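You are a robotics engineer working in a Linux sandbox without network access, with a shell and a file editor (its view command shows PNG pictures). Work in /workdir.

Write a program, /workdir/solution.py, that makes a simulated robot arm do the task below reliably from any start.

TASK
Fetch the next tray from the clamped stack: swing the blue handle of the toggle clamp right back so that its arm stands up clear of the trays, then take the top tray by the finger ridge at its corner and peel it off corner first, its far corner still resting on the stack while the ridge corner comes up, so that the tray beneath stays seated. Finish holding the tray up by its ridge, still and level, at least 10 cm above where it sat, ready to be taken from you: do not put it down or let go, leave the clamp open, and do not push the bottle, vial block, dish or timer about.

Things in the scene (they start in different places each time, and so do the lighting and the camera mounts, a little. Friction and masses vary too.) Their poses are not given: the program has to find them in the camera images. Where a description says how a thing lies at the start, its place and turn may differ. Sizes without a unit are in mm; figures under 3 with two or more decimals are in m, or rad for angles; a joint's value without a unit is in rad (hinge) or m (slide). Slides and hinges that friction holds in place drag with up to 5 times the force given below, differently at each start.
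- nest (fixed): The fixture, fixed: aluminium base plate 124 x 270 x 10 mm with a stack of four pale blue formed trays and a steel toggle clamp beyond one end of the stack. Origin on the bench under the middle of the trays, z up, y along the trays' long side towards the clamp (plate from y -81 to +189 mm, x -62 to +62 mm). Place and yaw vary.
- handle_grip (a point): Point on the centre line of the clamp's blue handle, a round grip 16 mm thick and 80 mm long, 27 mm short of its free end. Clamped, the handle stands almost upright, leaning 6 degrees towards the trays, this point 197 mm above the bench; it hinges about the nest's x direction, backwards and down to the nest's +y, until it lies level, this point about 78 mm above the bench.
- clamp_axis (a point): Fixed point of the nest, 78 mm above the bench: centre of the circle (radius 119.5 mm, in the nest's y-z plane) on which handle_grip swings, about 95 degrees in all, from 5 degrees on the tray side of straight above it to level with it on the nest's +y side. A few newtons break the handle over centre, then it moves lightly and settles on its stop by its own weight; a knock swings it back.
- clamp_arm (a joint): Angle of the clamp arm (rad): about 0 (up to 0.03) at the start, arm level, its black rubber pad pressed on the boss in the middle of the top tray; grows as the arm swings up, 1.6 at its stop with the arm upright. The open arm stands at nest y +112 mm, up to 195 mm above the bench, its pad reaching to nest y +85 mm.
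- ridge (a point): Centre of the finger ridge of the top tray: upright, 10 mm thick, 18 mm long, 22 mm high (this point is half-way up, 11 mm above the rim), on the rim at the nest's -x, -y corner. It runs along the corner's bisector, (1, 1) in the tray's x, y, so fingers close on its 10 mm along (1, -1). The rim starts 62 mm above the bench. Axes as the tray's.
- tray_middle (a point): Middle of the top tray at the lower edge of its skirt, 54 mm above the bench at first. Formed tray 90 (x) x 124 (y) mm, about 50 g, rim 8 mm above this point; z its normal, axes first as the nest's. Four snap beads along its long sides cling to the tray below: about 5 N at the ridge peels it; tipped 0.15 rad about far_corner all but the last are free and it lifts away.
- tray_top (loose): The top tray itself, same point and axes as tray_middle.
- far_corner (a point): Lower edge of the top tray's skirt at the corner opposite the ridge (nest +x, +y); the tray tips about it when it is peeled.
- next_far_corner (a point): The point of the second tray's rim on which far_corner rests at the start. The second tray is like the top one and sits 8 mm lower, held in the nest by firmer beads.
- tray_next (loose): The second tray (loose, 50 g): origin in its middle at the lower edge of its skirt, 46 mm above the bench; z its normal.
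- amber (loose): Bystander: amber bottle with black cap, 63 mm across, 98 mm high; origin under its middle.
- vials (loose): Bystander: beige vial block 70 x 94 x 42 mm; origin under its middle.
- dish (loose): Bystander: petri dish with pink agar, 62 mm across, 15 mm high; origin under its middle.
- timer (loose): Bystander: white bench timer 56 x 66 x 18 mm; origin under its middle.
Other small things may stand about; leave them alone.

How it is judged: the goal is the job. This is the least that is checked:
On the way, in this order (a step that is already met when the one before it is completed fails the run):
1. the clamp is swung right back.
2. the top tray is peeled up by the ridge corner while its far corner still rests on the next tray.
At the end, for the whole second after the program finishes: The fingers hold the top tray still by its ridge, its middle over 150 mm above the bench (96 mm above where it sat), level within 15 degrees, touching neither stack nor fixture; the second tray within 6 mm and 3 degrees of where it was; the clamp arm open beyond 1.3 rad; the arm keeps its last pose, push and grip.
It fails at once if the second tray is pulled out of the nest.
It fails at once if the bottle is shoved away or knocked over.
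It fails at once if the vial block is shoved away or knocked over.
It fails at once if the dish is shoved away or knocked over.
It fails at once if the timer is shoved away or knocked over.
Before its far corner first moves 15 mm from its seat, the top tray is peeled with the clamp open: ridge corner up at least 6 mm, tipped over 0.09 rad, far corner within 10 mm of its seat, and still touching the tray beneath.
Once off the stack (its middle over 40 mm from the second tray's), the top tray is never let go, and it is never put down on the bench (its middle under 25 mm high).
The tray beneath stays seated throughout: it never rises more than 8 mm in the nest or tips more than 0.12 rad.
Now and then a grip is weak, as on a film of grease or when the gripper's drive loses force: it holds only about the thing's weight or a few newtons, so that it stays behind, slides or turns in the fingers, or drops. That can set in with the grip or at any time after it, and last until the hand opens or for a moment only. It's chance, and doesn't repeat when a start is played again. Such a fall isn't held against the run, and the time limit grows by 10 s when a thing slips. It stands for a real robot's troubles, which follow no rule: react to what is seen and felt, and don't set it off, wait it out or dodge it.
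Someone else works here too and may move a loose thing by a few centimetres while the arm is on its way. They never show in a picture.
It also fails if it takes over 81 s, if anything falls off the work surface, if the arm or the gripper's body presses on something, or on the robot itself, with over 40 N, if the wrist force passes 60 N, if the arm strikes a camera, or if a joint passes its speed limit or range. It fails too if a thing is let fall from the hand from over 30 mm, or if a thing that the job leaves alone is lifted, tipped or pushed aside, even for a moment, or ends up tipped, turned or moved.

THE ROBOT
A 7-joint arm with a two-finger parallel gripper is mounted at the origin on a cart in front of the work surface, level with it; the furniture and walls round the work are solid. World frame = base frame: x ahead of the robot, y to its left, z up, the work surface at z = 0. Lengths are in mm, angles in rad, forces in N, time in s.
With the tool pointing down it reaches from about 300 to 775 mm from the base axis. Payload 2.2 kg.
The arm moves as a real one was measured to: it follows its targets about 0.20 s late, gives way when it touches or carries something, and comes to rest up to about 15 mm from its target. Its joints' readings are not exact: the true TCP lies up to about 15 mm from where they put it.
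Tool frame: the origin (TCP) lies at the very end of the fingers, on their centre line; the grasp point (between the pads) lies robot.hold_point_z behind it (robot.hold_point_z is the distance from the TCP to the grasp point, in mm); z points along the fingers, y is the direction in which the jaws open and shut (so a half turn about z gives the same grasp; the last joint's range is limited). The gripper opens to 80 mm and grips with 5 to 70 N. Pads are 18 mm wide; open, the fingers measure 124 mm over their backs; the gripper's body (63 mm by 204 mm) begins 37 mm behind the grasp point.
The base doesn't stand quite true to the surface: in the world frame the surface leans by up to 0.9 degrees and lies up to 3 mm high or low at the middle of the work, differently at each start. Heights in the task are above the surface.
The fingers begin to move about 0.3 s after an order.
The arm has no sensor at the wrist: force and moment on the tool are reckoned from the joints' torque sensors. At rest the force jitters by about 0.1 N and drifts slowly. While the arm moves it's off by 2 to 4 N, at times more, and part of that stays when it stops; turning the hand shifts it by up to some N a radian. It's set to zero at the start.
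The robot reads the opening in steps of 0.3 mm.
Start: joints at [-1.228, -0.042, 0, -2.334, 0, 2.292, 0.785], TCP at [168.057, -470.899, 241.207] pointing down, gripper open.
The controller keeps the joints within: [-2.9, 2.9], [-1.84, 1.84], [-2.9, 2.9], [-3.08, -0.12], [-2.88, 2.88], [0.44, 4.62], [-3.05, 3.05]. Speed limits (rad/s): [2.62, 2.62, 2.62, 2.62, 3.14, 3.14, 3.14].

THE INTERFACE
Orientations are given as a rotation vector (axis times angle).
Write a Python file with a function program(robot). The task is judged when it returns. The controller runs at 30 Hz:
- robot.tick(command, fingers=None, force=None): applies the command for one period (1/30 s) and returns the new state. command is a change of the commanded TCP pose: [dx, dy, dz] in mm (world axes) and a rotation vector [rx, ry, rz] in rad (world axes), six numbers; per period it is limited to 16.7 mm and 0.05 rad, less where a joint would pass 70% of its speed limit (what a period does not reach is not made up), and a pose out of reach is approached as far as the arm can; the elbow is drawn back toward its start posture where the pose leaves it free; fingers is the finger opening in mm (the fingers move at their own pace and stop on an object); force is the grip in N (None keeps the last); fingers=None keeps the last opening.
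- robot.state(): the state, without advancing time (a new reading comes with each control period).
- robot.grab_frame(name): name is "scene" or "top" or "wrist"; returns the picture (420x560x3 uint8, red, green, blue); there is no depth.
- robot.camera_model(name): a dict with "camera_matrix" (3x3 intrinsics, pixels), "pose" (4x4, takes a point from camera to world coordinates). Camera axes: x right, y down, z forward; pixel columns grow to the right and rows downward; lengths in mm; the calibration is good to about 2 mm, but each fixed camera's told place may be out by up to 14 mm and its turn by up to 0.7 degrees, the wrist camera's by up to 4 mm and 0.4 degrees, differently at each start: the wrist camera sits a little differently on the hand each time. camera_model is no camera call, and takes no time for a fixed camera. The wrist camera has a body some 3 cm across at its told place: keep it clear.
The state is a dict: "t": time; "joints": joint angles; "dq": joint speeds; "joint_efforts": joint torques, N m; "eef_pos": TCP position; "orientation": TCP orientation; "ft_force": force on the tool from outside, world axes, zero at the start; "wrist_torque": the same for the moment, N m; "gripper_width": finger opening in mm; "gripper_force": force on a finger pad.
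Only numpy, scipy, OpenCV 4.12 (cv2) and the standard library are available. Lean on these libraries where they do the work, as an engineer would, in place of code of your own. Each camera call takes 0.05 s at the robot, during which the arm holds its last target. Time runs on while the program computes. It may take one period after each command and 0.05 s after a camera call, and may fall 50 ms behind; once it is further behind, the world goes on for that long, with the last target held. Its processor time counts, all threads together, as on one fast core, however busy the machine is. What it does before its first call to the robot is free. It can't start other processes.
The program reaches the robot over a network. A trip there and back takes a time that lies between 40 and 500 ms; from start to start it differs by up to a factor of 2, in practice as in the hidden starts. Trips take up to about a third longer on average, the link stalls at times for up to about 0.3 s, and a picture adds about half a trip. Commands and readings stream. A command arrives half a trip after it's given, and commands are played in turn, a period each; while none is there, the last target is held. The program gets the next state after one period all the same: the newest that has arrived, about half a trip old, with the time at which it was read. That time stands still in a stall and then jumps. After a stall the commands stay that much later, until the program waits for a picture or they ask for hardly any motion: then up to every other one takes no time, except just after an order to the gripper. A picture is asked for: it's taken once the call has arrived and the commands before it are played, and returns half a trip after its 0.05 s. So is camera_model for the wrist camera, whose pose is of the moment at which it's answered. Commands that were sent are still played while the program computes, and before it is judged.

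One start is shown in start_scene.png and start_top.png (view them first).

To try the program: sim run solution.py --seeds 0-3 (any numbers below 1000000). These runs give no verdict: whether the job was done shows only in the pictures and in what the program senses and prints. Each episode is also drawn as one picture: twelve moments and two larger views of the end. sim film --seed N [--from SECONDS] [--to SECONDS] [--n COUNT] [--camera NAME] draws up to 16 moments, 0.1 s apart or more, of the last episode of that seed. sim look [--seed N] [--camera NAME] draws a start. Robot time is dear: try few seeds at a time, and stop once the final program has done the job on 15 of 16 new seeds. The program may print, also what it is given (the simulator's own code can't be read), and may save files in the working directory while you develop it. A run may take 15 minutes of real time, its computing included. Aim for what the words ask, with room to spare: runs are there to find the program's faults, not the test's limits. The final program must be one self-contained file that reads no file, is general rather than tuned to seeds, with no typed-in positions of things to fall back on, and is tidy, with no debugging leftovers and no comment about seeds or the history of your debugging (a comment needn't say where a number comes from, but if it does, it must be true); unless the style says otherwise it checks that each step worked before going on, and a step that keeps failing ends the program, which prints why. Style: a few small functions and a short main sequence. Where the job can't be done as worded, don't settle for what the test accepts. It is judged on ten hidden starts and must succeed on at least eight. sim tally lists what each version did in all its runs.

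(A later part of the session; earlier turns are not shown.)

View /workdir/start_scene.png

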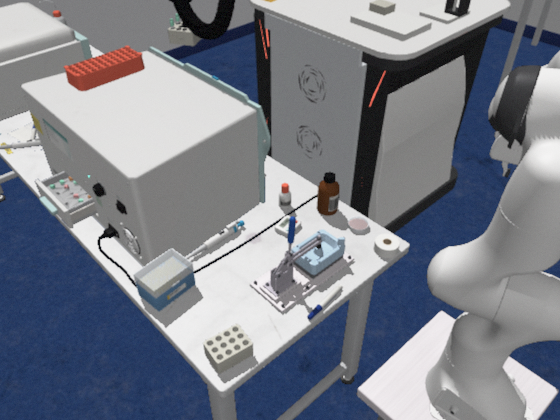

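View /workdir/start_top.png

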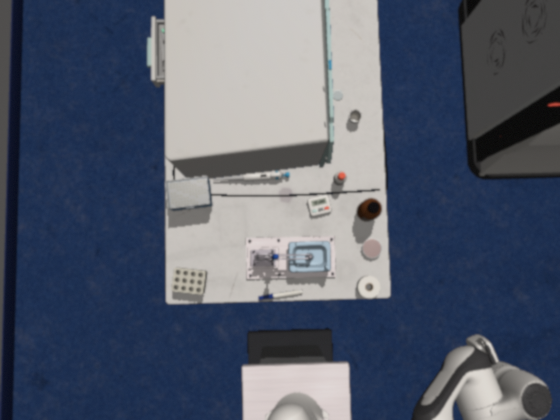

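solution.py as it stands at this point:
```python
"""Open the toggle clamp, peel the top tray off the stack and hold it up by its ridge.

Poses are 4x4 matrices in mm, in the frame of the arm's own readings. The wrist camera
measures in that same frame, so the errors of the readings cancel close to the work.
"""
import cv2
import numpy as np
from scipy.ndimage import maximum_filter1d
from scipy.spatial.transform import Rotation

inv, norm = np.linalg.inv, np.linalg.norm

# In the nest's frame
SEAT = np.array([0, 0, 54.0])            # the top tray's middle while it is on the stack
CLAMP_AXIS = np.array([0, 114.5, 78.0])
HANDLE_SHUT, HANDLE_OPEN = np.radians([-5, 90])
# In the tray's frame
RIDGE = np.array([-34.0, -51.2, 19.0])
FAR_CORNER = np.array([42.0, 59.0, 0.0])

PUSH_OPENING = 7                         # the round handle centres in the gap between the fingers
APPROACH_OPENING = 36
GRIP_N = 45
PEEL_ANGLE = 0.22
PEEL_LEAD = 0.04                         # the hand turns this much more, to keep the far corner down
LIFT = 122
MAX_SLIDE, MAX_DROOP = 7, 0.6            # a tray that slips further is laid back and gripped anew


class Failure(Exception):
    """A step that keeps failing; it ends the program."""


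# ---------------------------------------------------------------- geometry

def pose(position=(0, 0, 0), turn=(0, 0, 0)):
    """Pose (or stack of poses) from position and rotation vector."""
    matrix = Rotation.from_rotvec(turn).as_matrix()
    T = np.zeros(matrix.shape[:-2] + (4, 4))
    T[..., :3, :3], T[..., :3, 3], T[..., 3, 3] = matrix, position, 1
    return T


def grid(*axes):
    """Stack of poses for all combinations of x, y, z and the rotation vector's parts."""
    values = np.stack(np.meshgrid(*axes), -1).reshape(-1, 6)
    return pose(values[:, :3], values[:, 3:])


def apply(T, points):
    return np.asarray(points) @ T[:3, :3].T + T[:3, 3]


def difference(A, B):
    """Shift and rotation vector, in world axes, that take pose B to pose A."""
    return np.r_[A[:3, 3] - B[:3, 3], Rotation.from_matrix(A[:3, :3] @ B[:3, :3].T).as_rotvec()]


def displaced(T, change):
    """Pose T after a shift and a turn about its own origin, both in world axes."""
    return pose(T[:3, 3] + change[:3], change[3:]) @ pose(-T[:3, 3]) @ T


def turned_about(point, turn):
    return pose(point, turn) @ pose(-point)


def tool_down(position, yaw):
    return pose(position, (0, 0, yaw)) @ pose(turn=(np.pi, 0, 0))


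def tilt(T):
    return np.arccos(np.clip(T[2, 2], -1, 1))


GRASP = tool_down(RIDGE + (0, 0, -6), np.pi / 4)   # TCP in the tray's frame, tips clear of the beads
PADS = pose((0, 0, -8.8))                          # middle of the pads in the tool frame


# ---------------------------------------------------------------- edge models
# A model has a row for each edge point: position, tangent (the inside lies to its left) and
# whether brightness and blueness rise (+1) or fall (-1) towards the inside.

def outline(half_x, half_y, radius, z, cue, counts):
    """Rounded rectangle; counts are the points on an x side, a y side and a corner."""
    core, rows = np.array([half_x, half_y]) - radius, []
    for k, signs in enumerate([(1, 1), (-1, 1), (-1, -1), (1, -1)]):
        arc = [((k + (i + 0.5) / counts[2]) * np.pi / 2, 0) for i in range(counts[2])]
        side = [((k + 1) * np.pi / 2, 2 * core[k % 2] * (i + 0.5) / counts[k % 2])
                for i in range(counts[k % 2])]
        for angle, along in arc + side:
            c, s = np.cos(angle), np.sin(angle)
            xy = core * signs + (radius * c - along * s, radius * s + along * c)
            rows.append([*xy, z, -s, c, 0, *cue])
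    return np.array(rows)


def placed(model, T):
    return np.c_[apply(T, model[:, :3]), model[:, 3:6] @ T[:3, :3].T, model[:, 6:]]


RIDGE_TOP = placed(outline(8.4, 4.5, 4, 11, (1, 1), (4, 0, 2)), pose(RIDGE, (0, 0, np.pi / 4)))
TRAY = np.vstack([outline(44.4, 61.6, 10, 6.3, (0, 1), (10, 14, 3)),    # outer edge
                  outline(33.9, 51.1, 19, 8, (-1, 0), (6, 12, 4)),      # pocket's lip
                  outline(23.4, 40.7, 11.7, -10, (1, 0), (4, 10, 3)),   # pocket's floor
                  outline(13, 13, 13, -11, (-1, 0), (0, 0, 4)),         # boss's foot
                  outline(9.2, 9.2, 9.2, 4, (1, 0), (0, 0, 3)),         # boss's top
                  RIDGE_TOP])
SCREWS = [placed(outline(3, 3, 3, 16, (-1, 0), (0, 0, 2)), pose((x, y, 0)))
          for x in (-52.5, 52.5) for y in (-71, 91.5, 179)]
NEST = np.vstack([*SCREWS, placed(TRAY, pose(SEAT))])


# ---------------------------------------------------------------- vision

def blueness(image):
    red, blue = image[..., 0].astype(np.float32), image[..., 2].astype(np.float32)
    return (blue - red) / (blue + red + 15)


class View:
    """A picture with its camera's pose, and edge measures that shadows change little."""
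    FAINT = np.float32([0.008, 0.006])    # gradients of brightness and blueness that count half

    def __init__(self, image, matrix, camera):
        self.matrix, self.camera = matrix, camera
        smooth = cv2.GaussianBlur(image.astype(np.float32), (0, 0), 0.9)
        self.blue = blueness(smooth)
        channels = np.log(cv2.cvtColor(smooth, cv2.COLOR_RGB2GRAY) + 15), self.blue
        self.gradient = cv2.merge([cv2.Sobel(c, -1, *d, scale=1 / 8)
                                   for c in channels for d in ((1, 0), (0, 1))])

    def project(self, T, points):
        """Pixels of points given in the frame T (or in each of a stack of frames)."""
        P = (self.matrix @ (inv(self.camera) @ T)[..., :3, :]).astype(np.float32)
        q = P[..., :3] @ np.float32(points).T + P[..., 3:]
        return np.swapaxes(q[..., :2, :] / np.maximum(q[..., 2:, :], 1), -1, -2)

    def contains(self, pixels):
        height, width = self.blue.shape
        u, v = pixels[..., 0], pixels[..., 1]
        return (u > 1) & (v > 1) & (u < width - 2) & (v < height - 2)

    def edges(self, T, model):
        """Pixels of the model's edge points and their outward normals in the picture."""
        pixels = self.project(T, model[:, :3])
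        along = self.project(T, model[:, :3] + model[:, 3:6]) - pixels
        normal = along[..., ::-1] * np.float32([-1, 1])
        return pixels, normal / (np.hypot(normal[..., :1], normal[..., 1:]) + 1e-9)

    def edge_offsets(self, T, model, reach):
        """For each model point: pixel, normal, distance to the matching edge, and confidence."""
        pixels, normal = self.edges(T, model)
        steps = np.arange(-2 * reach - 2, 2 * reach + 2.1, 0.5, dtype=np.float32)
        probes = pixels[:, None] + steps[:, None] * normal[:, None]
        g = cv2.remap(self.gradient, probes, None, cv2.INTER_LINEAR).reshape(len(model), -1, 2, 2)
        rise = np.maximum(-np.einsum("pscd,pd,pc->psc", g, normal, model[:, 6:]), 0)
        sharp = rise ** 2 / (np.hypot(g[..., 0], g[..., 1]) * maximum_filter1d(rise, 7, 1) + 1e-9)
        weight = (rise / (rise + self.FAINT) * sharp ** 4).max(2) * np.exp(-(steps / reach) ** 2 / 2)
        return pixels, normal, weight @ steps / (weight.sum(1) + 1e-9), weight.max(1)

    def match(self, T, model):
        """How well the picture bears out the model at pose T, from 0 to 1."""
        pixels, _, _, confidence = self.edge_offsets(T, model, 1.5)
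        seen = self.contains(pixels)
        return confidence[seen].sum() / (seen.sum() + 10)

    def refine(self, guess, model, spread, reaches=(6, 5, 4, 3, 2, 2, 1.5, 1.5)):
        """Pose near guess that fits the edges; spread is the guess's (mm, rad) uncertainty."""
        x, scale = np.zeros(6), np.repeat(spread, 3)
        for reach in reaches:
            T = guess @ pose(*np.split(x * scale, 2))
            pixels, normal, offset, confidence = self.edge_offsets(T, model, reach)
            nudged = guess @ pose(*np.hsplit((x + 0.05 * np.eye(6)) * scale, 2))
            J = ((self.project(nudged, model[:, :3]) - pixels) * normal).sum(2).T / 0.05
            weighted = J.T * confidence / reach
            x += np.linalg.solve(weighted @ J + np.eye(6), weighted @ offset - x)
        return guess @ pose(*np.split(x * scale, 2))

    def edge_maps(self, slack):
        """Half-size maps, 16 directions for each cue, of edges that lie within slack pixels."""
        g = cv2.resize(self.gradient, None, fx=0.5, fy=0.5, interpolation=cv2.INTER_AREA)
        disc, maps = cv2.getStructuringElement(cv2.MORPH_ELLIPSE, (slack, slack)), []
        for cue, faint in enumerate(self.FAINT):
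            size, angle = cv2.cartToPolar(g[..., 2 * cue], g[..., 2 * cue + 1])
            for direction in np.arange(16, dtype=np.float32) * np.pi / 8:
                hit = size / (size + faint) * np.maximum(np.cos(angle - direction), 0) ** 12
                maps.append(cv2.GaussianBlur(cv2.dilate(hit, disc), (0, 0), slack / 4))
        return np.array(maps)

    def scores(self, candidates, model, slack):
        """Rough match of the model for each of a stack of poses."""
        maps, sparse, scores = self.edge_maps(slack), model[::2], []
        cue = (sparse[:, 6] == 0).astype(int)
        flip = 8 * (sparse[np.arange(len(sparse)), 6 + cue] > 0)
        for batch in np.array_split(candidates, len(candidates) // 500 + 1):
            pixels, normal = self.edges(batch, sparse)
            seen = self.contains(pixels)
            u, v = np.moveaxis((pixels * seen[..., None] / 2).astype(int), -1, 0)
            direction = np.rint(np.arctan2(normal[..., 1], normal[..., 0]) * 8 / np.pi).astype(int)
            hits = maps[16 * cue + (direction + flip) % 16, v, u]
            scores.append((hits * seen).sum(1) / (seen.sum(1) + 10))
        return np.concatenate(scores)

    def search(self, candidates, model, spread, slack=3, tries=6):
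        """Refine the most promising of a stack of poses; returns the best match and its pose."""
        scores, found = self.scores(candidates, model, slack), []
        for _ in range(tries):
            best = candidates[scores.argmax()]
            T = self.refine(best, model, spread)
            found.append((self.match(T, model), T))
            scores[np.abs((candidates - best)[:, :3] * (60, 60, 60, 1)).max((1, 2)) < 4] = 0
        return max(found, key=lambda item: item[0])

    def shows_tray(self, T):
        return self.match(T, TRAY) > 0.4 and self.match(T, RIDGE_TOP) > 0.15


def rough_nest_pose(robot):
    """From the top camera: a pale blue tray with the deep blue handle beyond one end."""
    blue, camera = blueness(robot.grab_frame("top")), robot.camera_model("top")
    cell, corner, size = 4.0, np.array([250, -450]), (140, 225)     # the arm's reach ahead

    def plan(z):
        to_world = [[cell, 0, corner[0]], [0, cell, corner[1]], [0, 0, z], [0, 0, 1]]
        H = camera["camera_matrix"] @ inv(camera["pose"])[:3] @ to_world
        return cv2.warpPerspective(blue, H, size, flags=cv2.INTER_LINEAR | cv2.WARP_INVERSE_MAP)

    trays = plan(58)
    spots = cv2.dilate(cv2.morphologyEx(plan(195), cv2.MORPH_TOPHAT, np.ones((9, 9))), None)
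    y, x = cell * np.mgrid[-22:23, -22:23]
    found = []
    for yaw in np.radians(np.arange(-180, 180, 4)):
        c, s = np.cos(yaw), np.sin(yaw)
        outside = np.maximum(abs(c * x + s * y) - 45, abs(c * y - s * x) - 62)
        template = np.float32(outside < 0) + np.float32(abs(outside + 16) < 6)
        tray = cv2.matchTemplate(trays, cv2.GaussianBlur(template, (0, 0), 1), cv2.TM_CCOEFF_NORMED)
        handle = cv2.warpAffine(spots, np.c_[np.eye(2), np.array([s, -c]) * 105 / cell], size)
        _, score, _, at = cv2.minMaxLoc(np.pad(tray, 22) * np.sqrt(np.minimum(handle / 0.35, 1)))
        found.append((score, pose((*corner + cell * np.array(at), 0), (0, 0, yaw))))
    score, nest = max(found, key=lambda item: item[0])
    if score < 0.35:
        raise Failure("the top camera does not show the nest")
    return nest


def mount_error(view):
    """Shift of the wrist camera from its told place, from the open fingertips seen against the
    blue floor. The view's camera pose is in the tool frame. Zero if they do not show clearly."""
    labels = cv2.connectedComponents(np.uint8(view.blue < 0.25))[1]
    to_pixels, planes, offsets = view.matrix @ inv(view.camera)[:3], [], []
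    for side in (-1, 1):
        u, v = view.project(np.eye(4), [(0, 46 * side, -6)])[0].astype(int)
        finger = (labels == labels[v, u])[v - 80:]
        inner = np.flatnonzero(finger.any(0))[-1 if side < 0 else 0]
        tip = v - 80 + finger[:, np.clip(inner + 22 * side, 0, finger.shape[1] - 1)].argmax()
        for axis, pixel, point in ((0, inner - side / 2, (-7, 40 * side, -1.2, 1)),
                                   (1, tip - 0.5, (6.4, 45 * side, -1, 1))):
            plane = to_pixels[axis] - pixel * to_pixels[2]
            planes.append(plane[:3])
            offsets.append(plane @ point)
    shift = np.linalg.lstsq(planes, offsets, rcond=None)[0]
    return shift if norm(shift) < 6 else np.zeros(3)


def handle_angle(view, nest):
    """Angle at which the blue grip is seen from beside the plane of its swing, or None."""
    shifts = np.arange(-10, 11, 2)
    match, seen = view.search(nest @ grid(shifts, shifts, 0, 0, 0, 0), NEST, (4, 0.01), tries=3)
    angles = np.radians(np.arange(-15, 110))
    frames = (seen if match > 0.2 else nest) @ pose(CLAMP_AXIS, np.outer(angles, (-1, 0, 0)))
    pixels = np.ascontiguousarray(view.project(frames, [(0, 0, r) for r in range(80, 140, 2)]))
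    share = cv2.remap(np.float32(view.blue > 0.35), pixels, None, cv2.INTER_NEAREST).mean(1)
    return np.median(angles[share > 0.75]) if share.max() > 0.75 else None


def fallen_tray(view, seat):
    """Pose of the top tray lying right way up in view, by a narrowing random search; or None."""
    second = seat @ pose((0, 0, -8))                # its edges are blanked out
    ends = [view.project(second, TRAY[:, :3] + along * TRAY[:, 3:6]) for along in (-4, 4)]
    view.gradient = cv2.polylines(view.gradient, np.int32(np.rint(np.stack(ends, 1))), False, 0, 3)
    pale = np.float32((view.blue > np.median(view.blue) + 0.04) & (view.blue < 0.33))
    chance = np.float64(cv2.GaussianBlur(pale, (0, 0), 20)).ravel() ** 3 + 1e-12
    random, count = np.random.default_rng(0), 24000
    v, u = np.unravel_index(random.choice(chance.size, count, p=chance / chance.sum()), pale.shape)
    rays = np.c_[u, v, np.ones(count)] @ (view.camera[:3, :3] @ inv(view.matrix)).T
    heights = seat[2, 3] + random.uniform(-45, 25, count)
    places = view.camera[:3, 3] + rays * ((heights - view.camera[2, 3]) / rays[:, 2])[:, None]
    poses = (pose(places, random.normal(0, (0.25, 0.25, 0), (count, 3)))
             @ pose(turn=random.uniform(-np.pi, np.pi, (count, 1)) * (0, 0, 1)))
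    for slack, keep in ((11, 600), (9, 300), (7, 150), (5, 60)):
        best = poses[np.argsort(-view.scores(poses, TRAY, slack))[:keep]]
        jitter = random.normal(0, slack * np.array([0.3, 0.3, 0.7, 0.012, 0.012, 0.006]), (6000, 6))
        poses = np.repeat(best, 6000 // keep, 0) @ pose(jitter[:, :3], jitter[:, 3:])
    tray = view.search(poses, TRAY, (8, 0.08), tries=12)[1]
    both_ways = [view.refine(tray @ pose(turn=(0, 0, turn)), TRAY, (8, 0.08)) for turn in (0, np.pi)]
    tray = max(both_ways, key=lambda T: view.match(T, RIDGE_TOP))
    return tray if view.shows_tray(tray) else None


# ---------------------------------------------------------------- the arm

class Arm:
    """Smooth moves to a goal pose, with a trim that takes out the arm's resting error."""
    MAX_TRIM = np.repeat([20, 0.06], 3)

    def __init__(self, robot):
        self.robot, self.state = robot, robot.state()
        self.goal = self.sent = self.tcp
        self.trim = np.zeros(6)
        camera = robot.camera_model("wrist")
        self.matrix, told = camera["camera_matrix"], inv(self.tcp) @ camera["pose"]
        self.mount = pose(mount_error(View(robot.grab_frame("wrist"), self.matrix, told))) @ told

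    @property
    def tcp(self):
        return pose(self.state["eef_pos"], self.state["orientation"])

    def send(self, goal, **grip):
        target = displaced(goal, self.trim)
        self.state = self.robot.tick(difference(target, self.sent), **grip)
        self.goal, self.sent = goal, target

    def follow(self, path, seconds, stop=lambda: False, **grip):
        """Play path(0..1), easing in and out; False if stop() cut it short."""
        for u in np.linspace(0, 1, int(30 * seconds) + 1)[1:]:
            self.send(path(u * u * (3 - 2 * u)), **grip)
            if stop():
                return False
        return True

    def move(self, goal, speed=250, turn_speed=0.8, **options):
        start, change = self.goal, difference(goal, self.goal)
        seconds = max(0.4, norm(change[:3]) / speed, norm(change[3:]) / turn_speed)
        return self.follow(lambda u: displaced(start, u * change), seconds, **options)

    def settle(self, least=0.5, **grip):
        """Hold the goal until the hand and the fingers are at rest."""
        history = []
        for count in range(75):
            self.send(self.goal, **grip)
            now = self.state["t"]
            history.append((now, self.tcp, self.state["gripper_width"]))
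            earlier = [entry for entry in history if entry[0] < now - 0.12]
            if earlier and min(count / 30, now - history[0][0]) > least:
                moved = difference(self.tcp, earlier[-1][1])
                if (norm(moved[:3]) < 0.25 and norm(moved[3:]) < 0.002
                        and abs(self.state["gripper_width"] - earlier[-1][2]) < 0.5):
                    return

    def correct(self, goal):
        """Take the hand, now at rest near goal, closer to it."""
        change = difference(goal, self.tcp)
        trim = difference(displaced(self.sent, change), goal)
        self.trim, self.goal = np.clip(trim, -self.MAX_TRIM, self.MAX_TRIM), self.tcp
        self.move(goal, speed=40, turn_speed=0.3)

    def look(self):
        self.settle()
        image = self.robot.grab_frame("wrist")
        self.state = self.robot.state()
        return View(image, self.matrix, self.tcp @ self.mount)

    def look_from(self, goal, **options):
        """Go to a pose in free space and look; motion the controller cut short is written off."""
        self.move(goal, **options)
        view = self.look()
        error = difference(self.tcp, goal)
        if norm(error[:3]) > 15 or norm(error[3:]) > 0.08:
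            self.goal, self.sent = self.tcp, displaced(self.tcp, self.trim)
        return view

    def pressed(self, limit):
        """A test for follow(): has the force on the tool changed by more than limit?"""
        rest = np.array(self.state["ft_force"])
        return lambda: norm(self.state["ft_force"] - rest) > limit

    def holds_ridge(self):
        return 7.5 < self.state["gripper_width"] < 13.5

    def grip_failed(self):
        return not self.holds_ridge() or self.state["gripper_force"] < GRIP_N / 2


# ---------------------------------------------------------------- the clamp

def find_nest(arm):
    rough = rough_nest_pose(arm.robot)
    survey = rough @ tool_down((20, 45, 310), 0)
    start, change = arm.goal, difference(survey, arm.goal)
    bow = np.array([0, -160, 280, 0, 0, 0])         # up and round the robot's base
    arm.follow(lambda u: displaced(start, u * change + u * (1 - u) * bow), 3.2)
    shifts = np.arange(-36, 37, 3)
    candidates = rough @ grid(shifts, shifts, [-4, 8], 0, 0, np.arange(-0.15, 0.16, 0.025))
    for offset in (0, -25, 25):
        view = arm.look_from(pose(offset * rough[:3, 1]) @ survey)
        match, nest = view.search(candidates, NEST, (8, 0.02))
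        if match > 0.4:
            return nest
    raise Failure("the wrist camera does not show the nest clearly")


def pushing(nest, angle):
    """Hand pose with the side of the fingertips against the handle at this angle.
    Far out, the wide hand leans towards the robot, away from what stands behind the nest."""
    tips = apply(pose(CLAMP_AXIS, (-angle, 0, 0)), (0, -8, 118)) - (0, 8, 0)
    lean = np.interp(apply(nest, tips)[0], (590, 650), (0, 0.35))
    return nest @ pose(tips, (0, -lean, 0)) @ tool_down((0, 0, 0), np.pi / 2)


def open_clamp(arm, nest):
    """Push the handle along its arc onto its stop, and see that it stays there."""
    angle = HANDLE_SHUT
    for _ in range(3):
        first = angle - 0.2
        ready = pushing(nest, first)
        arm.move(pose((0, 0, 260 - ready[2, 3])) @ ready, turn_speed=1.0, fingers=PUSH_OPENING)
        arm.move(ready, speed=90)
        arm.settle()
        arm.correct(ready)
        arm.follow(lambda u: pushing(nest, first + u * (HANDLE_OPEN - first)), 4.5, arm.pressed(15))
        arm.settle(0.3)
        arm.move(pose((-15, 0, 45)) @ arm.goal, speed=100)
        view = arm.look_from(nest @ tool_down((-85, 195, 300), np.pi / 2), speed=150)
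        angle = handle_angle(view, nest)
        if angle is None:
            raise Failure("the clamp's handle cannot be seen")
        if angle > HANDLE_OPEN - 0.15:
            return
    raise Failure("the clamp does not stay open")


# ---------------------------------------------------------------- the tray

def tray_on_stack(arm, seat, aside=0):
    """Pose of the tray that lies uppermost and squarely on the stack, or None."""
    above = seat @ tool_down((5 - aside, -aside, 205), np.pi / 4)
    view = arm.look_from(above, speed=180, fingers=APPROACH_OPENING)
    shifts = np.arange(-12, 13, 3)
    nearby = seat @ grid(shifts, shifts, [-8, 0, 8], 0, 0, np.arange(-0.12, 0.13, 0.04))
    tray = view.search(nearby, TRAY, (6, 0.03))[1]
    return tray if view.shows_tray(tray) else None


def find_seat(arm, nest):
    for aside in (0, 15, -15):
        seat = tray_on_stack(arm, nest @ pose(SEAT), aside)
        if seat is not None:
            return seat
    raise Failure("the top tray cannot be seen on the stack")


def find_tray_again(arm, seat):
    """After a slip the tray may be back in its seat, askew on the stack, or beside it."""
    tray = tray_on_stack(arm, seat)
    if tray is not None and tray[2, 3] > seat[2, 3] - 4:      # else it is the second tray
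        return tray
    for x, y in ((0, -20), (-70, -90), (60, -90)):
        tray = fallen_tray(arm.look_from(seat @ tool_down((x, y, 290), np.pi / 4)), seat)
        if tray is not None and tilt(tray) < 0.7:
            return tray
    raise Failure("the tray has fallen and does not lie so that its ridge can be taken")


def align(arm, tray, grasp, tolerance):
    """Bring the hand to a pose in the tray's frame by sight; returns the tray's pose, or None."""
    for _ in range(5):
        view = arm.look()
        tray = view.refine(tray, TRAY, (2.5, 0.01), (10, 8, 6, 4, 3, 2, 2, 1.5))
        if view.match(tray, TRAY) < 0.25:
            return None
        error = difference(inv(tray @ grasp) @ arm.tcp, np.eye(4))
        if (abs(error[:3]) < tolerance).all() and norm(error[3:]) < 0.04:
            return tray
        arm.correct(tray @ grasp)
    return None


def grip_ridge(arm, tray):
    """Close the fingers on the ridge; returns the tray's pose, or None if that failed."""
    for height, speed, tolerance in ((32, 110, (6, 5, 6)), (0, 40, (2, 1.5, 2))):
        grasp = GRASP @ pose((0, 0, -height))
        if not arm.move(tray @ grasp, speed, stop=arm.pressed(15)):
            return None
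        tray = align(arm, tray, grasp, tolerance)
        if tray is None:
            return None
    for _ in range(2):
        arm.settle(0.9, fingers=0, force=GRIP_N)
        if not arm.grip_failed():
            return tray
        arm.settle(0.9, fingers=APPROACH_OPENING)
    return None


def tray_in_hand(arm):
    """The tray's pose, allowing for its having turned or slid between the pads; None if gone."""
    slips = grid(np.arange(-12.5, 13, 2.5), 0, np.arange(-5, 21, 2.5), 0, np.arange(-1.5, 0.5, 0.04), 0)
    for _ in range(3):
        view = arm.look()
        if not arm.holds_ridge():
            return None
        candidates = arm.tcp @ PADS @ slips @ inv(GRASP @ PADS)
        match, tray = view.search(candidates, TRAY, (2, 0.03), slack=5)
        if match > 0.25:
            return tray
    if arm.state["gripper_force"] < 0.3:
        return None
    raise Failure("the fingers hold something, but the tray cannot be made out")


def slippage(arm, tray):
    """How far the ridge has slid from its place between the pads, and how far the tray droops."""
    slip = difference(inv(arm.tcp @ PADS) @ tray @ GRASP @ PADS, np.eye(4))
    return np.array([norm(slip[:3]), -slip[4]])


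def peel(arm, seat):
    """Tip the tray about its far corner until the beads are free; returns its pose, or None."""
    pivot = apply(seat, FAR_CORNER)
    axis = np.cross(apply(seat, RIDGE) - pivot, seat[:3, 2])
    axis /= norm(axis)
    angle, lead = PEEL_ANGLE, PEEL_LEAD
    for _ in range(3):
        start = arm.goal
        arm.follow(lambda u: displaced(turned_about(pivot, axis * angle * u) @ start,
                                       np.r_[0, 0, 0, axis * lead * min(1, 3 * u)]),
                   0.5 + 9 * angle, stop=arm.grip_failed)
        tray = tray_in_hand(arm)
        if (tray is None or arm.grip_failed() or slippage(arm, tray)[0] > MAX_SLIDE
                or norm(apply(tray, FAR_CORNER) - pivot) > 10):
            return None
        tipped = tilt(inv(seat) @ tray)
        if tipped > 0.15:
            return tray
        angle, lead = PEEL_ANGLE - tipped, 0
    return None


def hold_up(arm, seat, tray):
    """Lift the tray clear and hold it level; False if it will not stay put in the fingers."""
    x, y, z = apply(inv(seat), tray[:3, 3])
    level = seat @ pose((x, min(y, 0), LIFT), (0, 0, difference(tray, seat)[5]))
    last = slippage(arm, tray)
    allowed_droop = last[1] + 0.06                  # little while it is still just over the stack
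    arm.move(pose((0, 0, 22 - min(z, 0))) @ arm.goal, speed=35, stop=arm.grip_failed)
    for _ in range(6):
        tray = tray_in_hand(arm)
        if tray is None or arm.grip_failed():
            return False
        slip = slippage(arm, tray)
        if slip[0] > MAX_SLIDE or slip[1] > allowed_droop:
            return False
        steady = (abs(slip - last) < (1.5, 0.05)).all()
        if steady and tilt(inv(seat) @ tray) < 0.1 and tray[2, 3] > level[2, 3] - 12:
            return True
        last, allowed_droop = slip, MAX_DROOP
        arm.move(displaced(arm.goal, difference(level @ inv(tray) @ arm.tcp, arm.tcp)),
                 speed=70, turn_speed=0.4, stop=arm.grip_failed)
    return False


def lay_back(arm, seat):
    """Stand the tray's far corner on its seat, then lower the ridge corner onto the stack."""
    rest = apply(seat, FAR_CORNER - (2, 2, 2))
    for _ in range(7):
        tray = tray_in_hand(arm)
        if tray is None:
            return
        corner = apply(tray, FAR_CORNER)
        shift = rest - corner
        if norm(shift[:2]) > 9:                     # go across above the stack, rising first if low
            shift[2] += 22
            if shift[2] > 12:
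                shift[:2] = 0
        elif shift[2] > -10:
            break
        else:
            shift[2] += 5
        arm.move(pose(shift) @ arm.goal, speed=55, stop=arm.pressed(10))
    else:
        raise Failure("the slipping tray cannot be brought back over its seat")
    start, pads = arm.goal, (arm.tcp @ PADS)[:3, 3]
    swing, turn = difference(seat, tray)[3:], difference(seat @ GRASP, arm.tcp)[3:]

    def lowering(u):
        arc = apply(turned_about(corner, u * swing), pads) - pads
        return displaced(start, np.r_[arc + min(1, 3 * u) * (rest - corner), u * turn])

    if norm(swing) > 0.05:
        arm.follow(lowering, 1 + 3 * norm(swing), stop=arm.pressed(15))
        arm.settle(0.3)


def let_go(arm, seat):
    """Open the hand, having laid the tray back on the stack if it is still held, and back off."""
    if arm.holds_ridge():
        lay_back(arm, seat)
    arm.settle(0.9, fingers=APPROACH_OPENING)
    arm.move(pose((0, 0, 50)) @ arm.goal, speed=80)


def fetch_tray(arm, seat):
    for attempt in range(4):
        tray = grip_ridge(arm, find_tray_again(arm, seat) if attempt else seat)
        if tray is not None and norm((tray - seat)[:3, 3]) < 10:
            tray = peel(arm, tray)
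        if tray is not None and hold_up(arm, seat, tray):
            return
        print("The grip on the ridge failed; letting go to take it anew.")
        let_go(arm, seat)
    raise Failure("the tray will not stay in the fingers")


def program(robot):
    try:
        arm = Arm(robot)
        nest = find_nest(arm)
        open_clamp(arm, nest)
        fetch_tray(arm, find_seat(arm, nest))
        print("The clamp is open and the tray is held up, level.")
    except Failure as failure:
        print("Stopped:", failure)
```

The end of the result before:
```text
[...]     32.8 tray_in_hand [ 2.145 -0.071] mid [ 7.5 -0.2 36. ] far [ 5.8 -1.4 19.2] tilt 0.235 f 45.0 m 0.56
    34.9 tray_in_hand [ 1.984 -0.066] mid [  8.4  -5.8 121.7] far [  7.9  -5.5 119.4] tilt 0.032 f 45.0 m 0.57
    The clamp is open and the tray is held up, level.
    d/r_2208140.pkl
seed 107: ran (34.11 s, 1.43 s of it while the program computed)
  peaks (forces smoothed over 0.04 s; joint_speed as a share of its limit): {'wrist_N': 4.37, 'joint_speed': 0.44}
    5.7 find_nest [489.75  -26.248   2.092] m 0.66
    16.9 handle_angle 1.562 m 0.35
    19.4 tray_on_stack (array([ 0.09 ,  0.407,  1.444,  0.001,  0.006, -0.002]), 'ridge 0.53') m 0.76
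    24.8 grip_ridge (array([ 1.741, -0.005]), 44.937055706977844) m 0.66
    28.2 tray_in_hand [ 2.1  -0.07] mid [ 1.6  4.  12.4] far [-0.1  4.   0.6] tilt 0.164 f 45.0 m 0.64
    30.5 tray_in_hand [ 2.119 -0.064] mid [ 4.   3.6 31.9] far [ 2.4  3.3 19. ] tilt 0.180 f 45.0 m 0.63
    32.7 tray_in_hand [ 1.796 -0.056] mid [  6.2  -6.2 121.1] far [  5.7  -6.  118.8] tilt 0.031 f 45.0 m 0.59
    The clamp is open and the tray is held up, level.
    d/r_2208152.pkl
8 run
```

```bash
cd /workdir; cat > off2.py <<'E'
import pickle,glob
from solution import *
np.set_printoptions(precision=2,suppress=True,linewidth=200)
for f in sorted(glob.glob('d/r_*'))[2:]:
    shots,log,models,fits=pickle.load(open(f,'rb'))
    F=max([x for x in fits if x[0]==2],key=lambda x:x[4]);nest=F[2];M=inv(pose(shots[2][2]['eef_pos'],shots[2][2]['orientation']))@F[1]
    G=[x for x in fits if x[0]==3]
    if G:nest=max(G,key=lambda x:x[4])[2]
    n,im,st=shots[3];v=View(im,models['wrist']['camera_matrix'],pose(st['eef_pos'],st['orientation'])@M)
    ang=np.arange(-15,110);px=np.ascontiguousarray(v.project(nest@pose(CLAMP_AXIS,np.outer(np.radians(ang),(-1,0,0))),[(0,0,r) for r in range(80,140,2)]))
    b=np.percentile(cv2.remap(v.blue,px,None,cv2.INTER_NEAREST),25,axis=1)
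    v0=View(shots[0][1],v.matrix,M)
    print(f,'handle %.2f others %.2f'%(b[(ang>80)&(ang<98)].max(),b[ang<68].max()),'floor %.2f finger %.2f'%(np.median(v0.blue[300:340,430:520]),np.median(v0.blue[370:390,500:530])),mount_error(v0))
E
python3 off2.py
```

View /workdir/pics/film_43_104.png

```bash
cd /workdir; grep drawn out.txt
```

```text
d/r_2193068.pkl handle 0.80 others 0.02 floor 0.50 finger 0.01 [ 0. -0.  0.]
d/r_2193081.pkl handle 0.80 others -0.01 floor 0.45 finger -0.00 [-0.  0. -0.]
d/r_2193089.pkl handle 0.82 others 0.03 floor 0.52 finger 0.02 [-0.  0. -0.]
d/r_2194127.pkl handle 0.78 others 0.01 floor 0.48 finger 0.01 [-0.  0.  0.]
d/r_2194644.pkl handle 0.83 others 0.02 floor 0.49 finger 0.03 [0. 0. 0.]
d/r_2194978.pkl handle 0.64 others 0.03 floor 0.47 finger 0.02 [-0. -0. -0.]
d/r_2197889.pkl handle 0.78 others 0.04 floor 0.52 finger 0.01 [ 0. -0. -0.]
d/r_2197911.pkl handle 0.84 others 0.02 floor 0.49 finger 0.03 [-0.  0.  0.]
d/r_2197946.pkl handle 0.77 others 0.03 floor 0.47 finger 0.02 [ 0. -0.  0.]
d/r_2197985.pkl handle 0.50 others 0.04 floor 0.51 finger 0.04 [ 0. -0.  0.]
d/r_2199433.pkl handle 0.82 others 0.03 floor 0.50 finger 0.01 [-0. -0. -0.]
d/r_2200790.pkl handle 0.83 others 0.03 floor 0.52 finger 0.02 [ 0.  0. -0.]
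d/r_2202671.pkl handle 0.82 others 0.03 floor 0.50 finger 0.01 [-0. -0. -0.]
d/r_2204044.pkl handle 0.83 others 0.03 floor 0.52 finger 0.02 [ 0.  0. -0.]
d/r_2206572.pkl handle 0.82 others 0.03 floor 0.50 finger 0.01 [0. 0. 0.]
d/r_2207391.pkl handle 0.81 others 0.04 floor 0.46 finger 0.03 [ 0.  0. -0.]
d/r_2207427.pkl handle 0.81 others 0.03 floor 0.51 finger 0.04 [ 0. -0. -0.]
d/r_2207440.pkl handle 0.52 others 0.03 floor 0.51 finger 0.03 [ 0.  0. -0.]
d/r_2207450.pkl handle 0.53 others 0.02 floor 0.50 finger 0.06 [ 0. -0.  0.]
d/r_2208056.pkl handle 0.81 others 0.03 floor 0.51 finger 0.03 [ 0.  0. -0.]
d/r_2208140.pkl handle 0.60 others 0.04 floor 0.49 finger 0.04 [ 0. -0.  0.]
d/r_2208152.pkl handle 0.85 others 0.05 floor 0.52 finger 0.03 [-0. -0.  0.]
d/r_2208242.pkl handle 0.53 others 0.04 floor 0.48 finger 0.05 [-0.  0.  0.]
```

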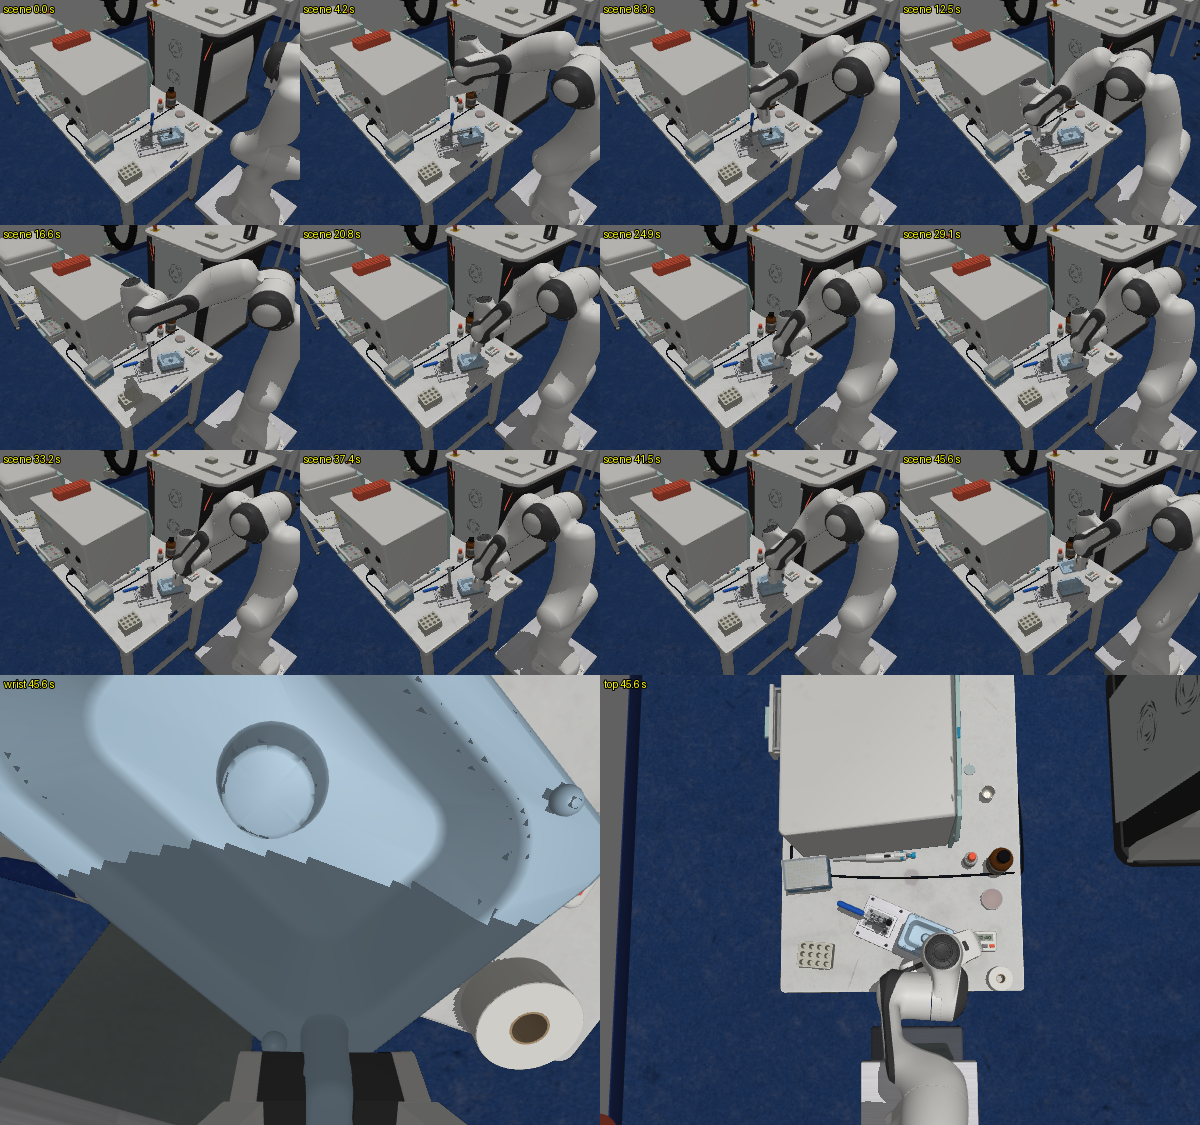

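```text
seed 100 drawn, picture: /workdir/pics/film_43_100.png
seed 101 drawn, picture: /workdir/pics/film_43_101.png
seed 102 drawn, picture: /workdir/pics/film_43_102.png
seed 103 drawn, picture: /workdir/pics/film_43_103.png
seed 104 drawn, picture: /workdir/pics/film_43_104.png
seed 105 drawn, picture: /workdir/pics/film_43_105.png
seed 106 drawn, picture: /workdir/pics/film_43_106.png
seed 107 drawn, picture: /workdir/pics/film_43_107.png
```

```bash
cd /workdir; sed -i 's/view.blue > 0.35/view.blue > 0.3/' solution.py; sim run solution.py --seeds 200-207 | tee f1.txt | grep -v -e printed:
cat > ends.py <<'E'
import sys,re,cv2,numpy as np
ims=[]
for s,f in re.findall(r'seed (\d+) drawn, picture: (\S+)',open(sys.argv[1]).read()):
    im=cv2.imread(f);a=cv2.resize(im[70:200,70:230],(320,260));b=cv2.resize(im[520:650,970:1130],(320,260));c=cv2.resize(im[675:,:600],(260,260))
    o=np.hstack([a,b,c]);cv2.putText(o,s,(5,20),0,.7,(0,255,255),2);ims.append(o)
cv2.imwrite('m.png',np.vstack([np.hstack(ims[i:i+2]) for i in range(0,len(ims),2)]))
E
python3 ends.py f1.txt
```

View /workdir/m.png

```text
seed 200: ran (34.57 s, 1.25 s of it while the program computed)
  peaks (forces smoothed over 0.04 s; joint_speed as a share of its limit): {'wrist_N': 3.44, 'joint_speed': 0.43}
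    The clamp is open and the tray is held up, level.
seed 201: ran (35.19 s, 1.53 s of it while the program computed)
  peaks (forces smoothed over 0.04 s; joint_speed as a share of its limit): {'wrist_N': 3.65, 'joint_speed': 0.46}
    The clamp is open and the tray is held up, level.
seed 202: ran (34.19 s, 1.34 s of it while the program computed)
  peaks (forces smoothed over 0.04 s; joint_speed as a share of its limit): {'wrist_N': 4.57, 'joint_speed': 0.45}
    The clamp is open and the tray is held up, level.
seed 203: ran (35.14 s, 1.33 s of it while the program computed)
  peaks (forces smoothed over 0.04 s; joint_speed as a share of its limit): {'wrist_N': 3.23, 'joint_speed': 0.47}
    The clamp is open and the tray is held up, level.
seed 204: ran (35.06 s, 1.18 s of it while the program computed)
  peaks (forces smoothed over 0.04 s; joint_speed as a share of its limit): {'wrist_N': 3.79, 'joint_speed': 0.45}
    The clamp is open and the tray is held up, level.
seed 205: ran (45.68 s, 1.86 s of it while the program computed)
  peaks (forces smoothed over 0.04 s; joint_speed as a share of its limit): {'wrist_N': 4.1, 'joint_speed': 0.45}
    The grip on the ridge failed; letting go to take it anew.
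    The clamp is open and the tray is held up, level.
seed 206: ran (35.05 s, 1.24 s of it while the program computed)
  peaks (forces smoothed over 0.04 s; joint_speed as a share of its limit): {'wrist_N': 4.99, 'joint_speed': 0.45}
    The clamp is open and the tray is held up, level.
seed 207: ran (32.57 s, 1.07 s of it while the program computed)
  peaks (forces smoothed over 0.04 s; joint_speed as a share of its limit): {'wrist_N': 3.59, 'joint_speed': 0.45}
    The clamp is open and the tray is held up, level.
seed 200 drawn, picture: /workdir/pics/film_51_200.png
seed 201 drawn, picture: /workdir/pics/film_51_201.png
seed 202 drawn, picture: /workdir/pics/film_51_202.png
seed 203 drawn, picture: /workdir/pics/film_51_203.png
seed 204 drawn, picture: /workdir/pics/film_51_204.png
seed 205 drawn, picture: /workdir/pics/film_51_205.png
seed 206 drawn, picture: /workdir/pics/film_51_206.png
seed 207 drawn, picture: /workdir/pics/film_51_207.png
8 run
```

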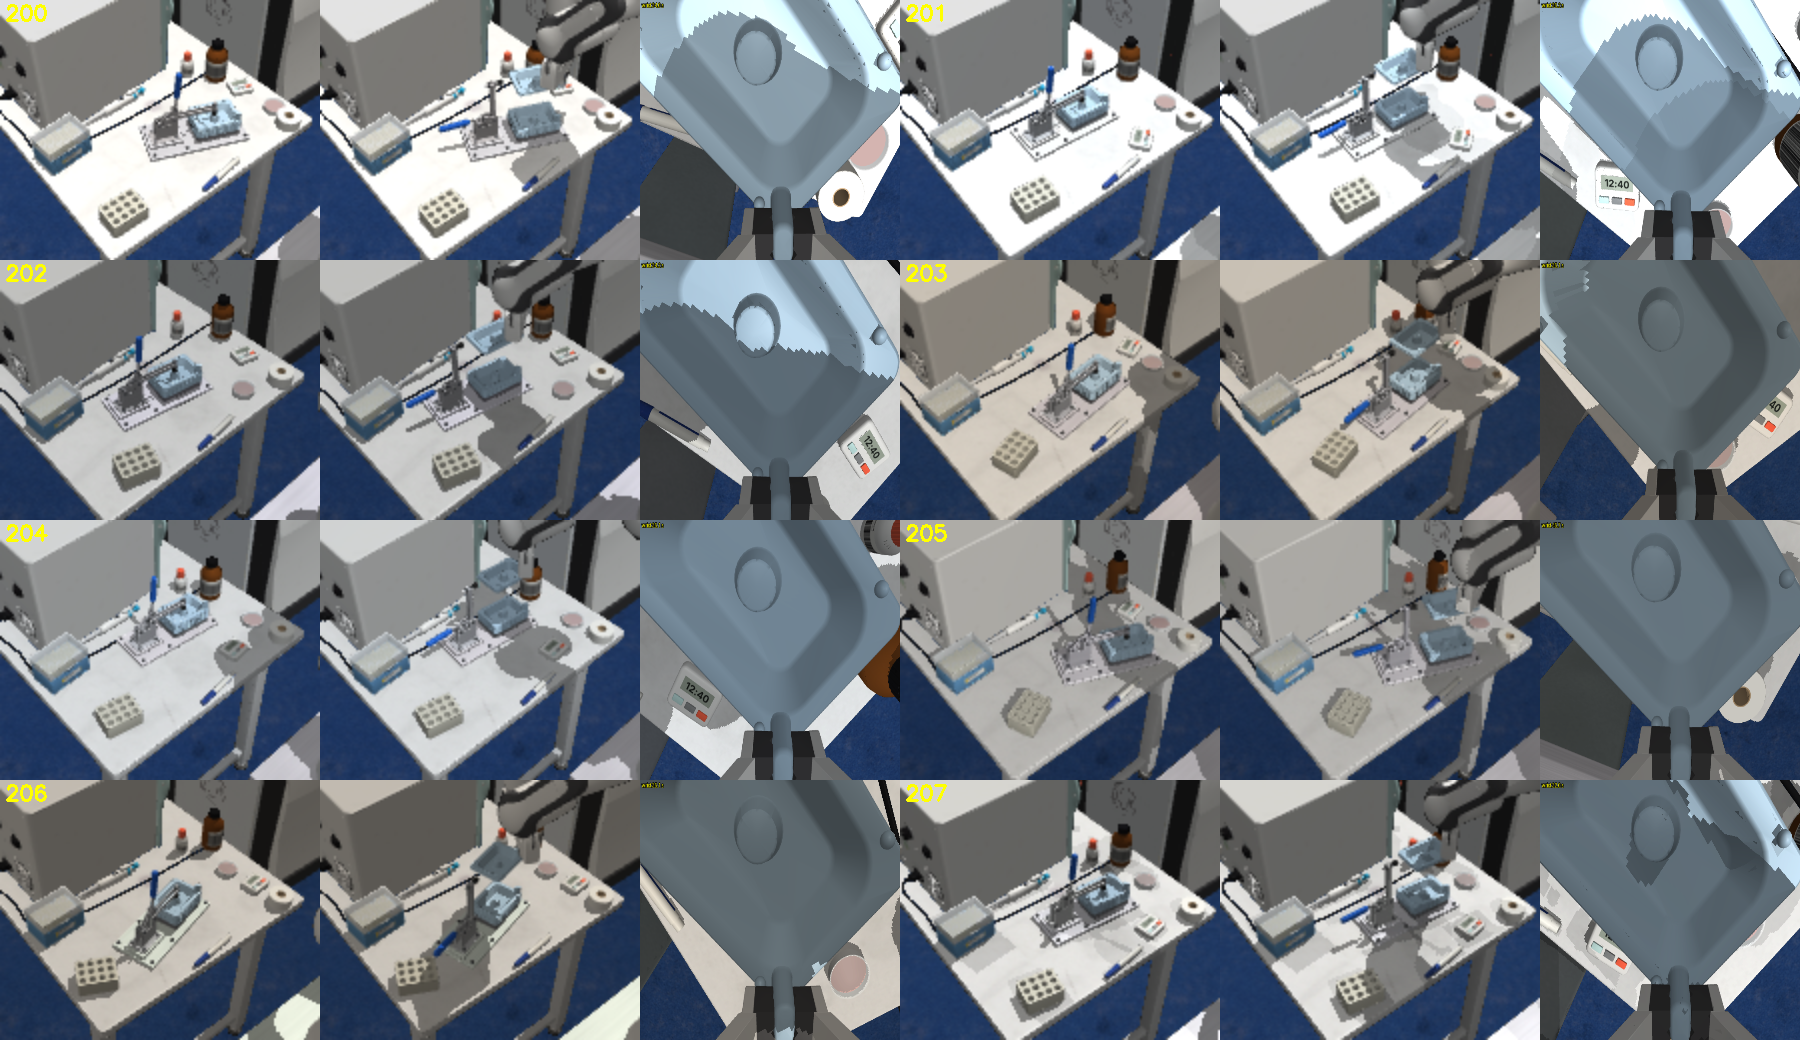

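```bash
cd /workdir; sim run solution.py --seeds 208-215 | tee f2.txt | grep -v -e printed:; python3 ends.py f2.txt; sim tally
```

View /workdir/m.png

```text
seed 208: ran (34.62 s, 1.03 s of it while the program computed)
  peaks (forces smoothed over 0.04 s; joint_speed as a share of its limit): {'wrist_N': 3.61, 'joint_speed': 0.45}
    The clamp is open and the tray is held up, level.
seed 209: ran (33.36 s, 1.06 s of it while the program computed)
  peaks (forces smoothed over 0.04 s; joint_speed as a share of its limit): {'wrist_N': 3.91, 'joint_speed': 0.41}
    The clamp is open and the tray is held up, level.
seed 210: ran (33.55 s, 0.84 s of it while the program computed)
  peaks (forces smoothed over 0.04 s; joint_speed as a share of its limit): {'wrist_N': 3.11, 'joint_speed': 0.44}
    The clamp is open and the tray is held up, level.
seed 211: ran (34.88 s, 1.04 s of it while the program computed)
  peaks (forces smoothed over 0.04 s; joint_speed as a share of its limit): {'wrist_N': 3.74, 'joint_speed': 0.46}
    The clamp is open and the tray is held up, level.
seed 212: ran (35.67 s, 0.9 s of it while the program computed)
  peaks (forces smoothed over 0.04 s; joint_speed as a share of its limit): {'wrist_N': 4.34, 'joint_speed': 0.46}
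    The clamp is open and the tray is held up, level.
seed 213: ran (32.89 s, 0.95 s of it while the program computed)
  peaks (forces smoothed over 0.04 s; joint_speed as a share of its limit): {'wrist_N': 4.08, 'joint_speed': 0.46}
    The clamp is open and the tray is held up, level.
seed 214: ran (33.51 s, 0.85 s of it while the program computed)
  peaks (forces smoothed over 0.04 s; joint_speed as a share of its limit): {'wrist_N': 5.35, 'joint_speed': 0.42}
    The clamp is open and the tray is held up, level.
seed 215: ran (35.84 s, 0.88 s of it while the program computed)
  peaks (forces smoothed over 0.04 s; joint_speed as a share of its limit): {'wrist_N': 3.62, 'joint_speed': 0.46}
    The clamp is open and the tray is held up, level.
seed 208 drawn, picture: /workdir/pics/film_59_208.png
seed 209 drawn, picture: /workdir/pics/film_59_209.png
seed 210 drawn, picture: /workdir/pics/film_59_210.png
seed 211 drawn, picture: /workdir/pics/film_59_211.png
seed 212 drawn, picture: /workdir/pics/film_59_212.png
seed 213 drawn, picture: /workdir/pics/film_59_213.png
seed 214 drawn, picture: /workdir/pics/film_59_214.png
seed 215 drawn, picture: /workdir/pics/film_59_215.png
8 run
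versions 1-2: 2 runs
version 3, probe2.py: 16 runs, on seeds 1-16; peak wrist force 0 N, highest fall 0 mm, largest shift of a thing to be left alone 0 mm
version 4, dev.py: 1 runs, on seeds 0; peak wrist force 44 N, highest fall 0 mm, largest shift of a thing to be left alone 0 mm
version 5, dev.py: 1 runs, on seeds 0; peak wrist force 6 N, highest fall 0 mm, largest shift of a thing to be left alone 0 mm
version 6, dev.py: 6 runs, on seeds 20-25; peak wrist force 18 N, highest fall 0 mm, largest shift of a thing to be left alone 0 mm
version 7, dev.py: 4 runs, on seeds 5,9,20,24; peak wrist force 5 N, highest fall 0 mm, largest shift of a thing to be left alone 0 mm
version 8, devA.py: 1 runs, on seeds 21; peak wrist force 4 N, highest fall 0 mm, largest shift of a thing to be left alone 0 mm
version 9, devB.py: 1 runs, on seeds 22; peak wrist force 4 N, highest fall 80 mm, largest shift of a thing to be left alone 0 mm
version 10, devA.py: 1 runs, on seeds 21; peak wrist force 61 N, highest fall 70 mm, largest shift of a thing to be left alone 1 mm
version 11, devB.py: 1 runs, on seeds 22; peak wrist force 4 N, highest fall 71 mm, largest shift of a thing to be left alone 0 mm
version 12, devA.py: 1 runs, on seeds 21; peak wrist force 12 N, highest fall 0 mm, largest shift of a thing to be left alone 0 mm
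version 13, dev.py: 8 runs, on seeds 100-107; peak wrist force 5 N, highest fall 0 mm, largest shift of a thing to be left alone 0 mm
version 14, solution.py as it stands: 16 runs, on seeds 200-215; peak wrist force 5 N, highest fall 0 mm, largest shift of a thing to be left alone 0 mm
```

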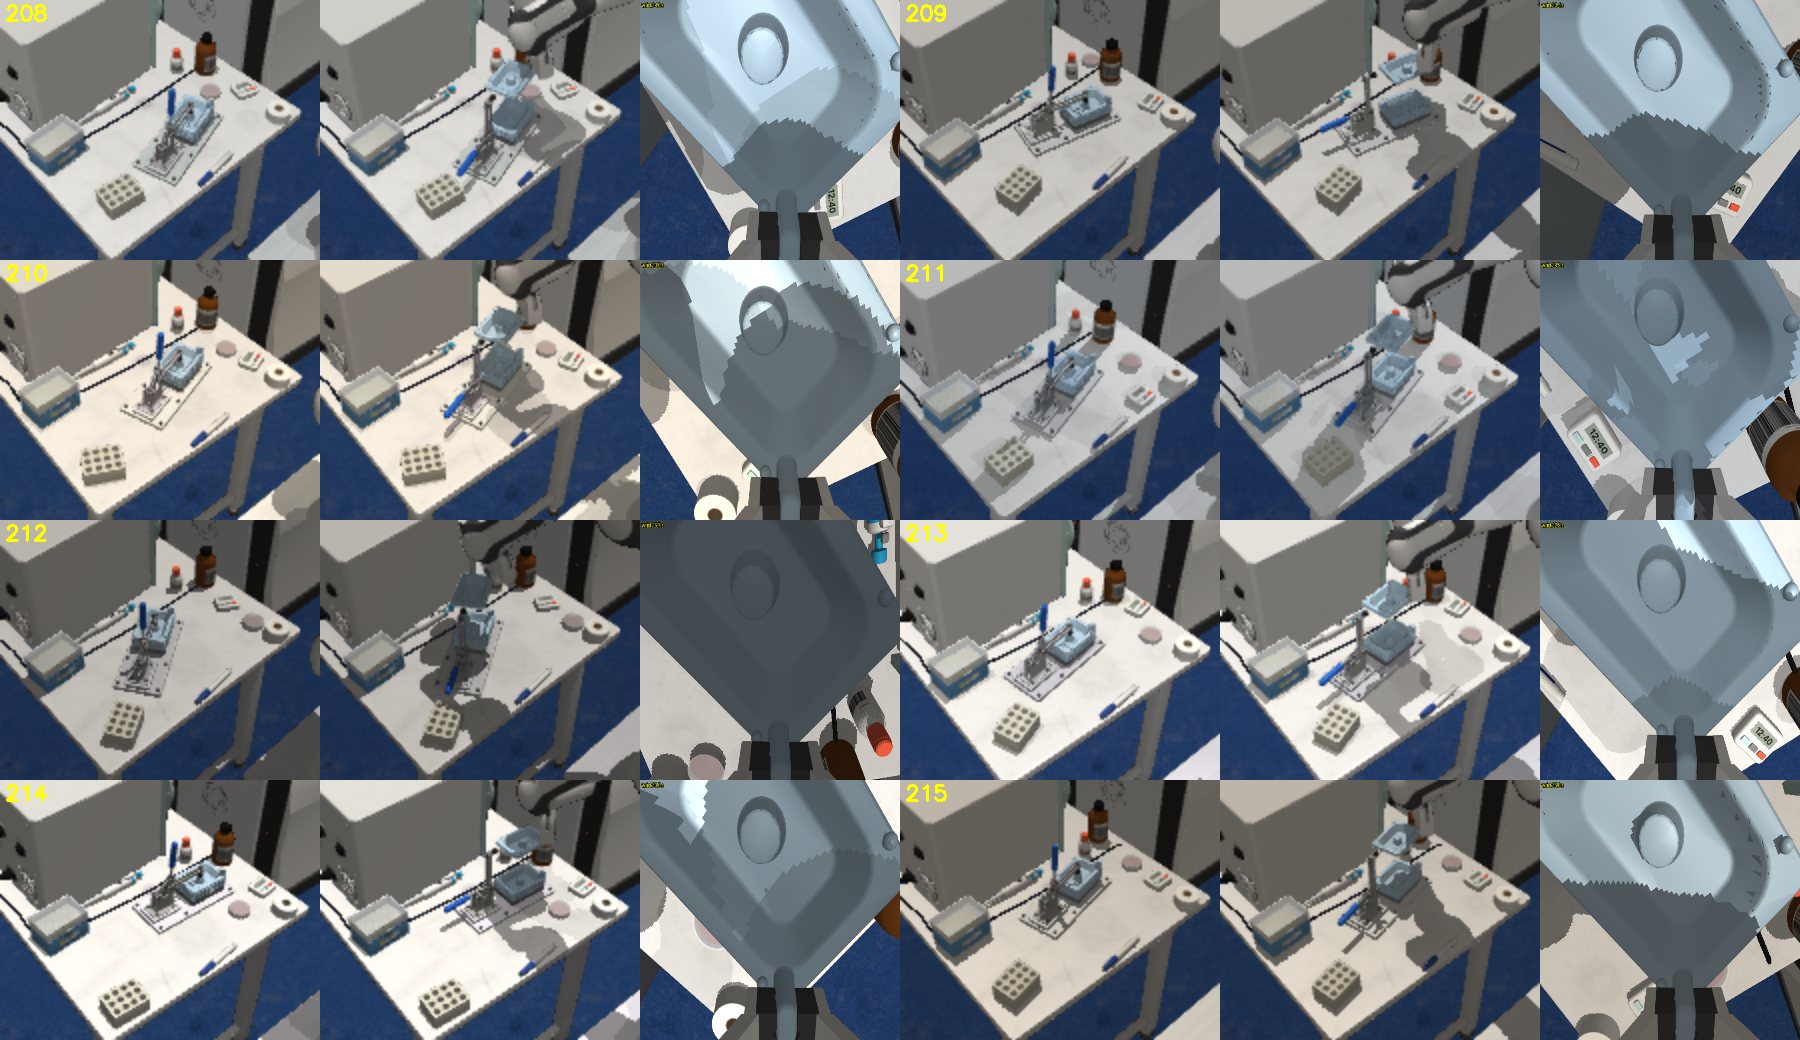

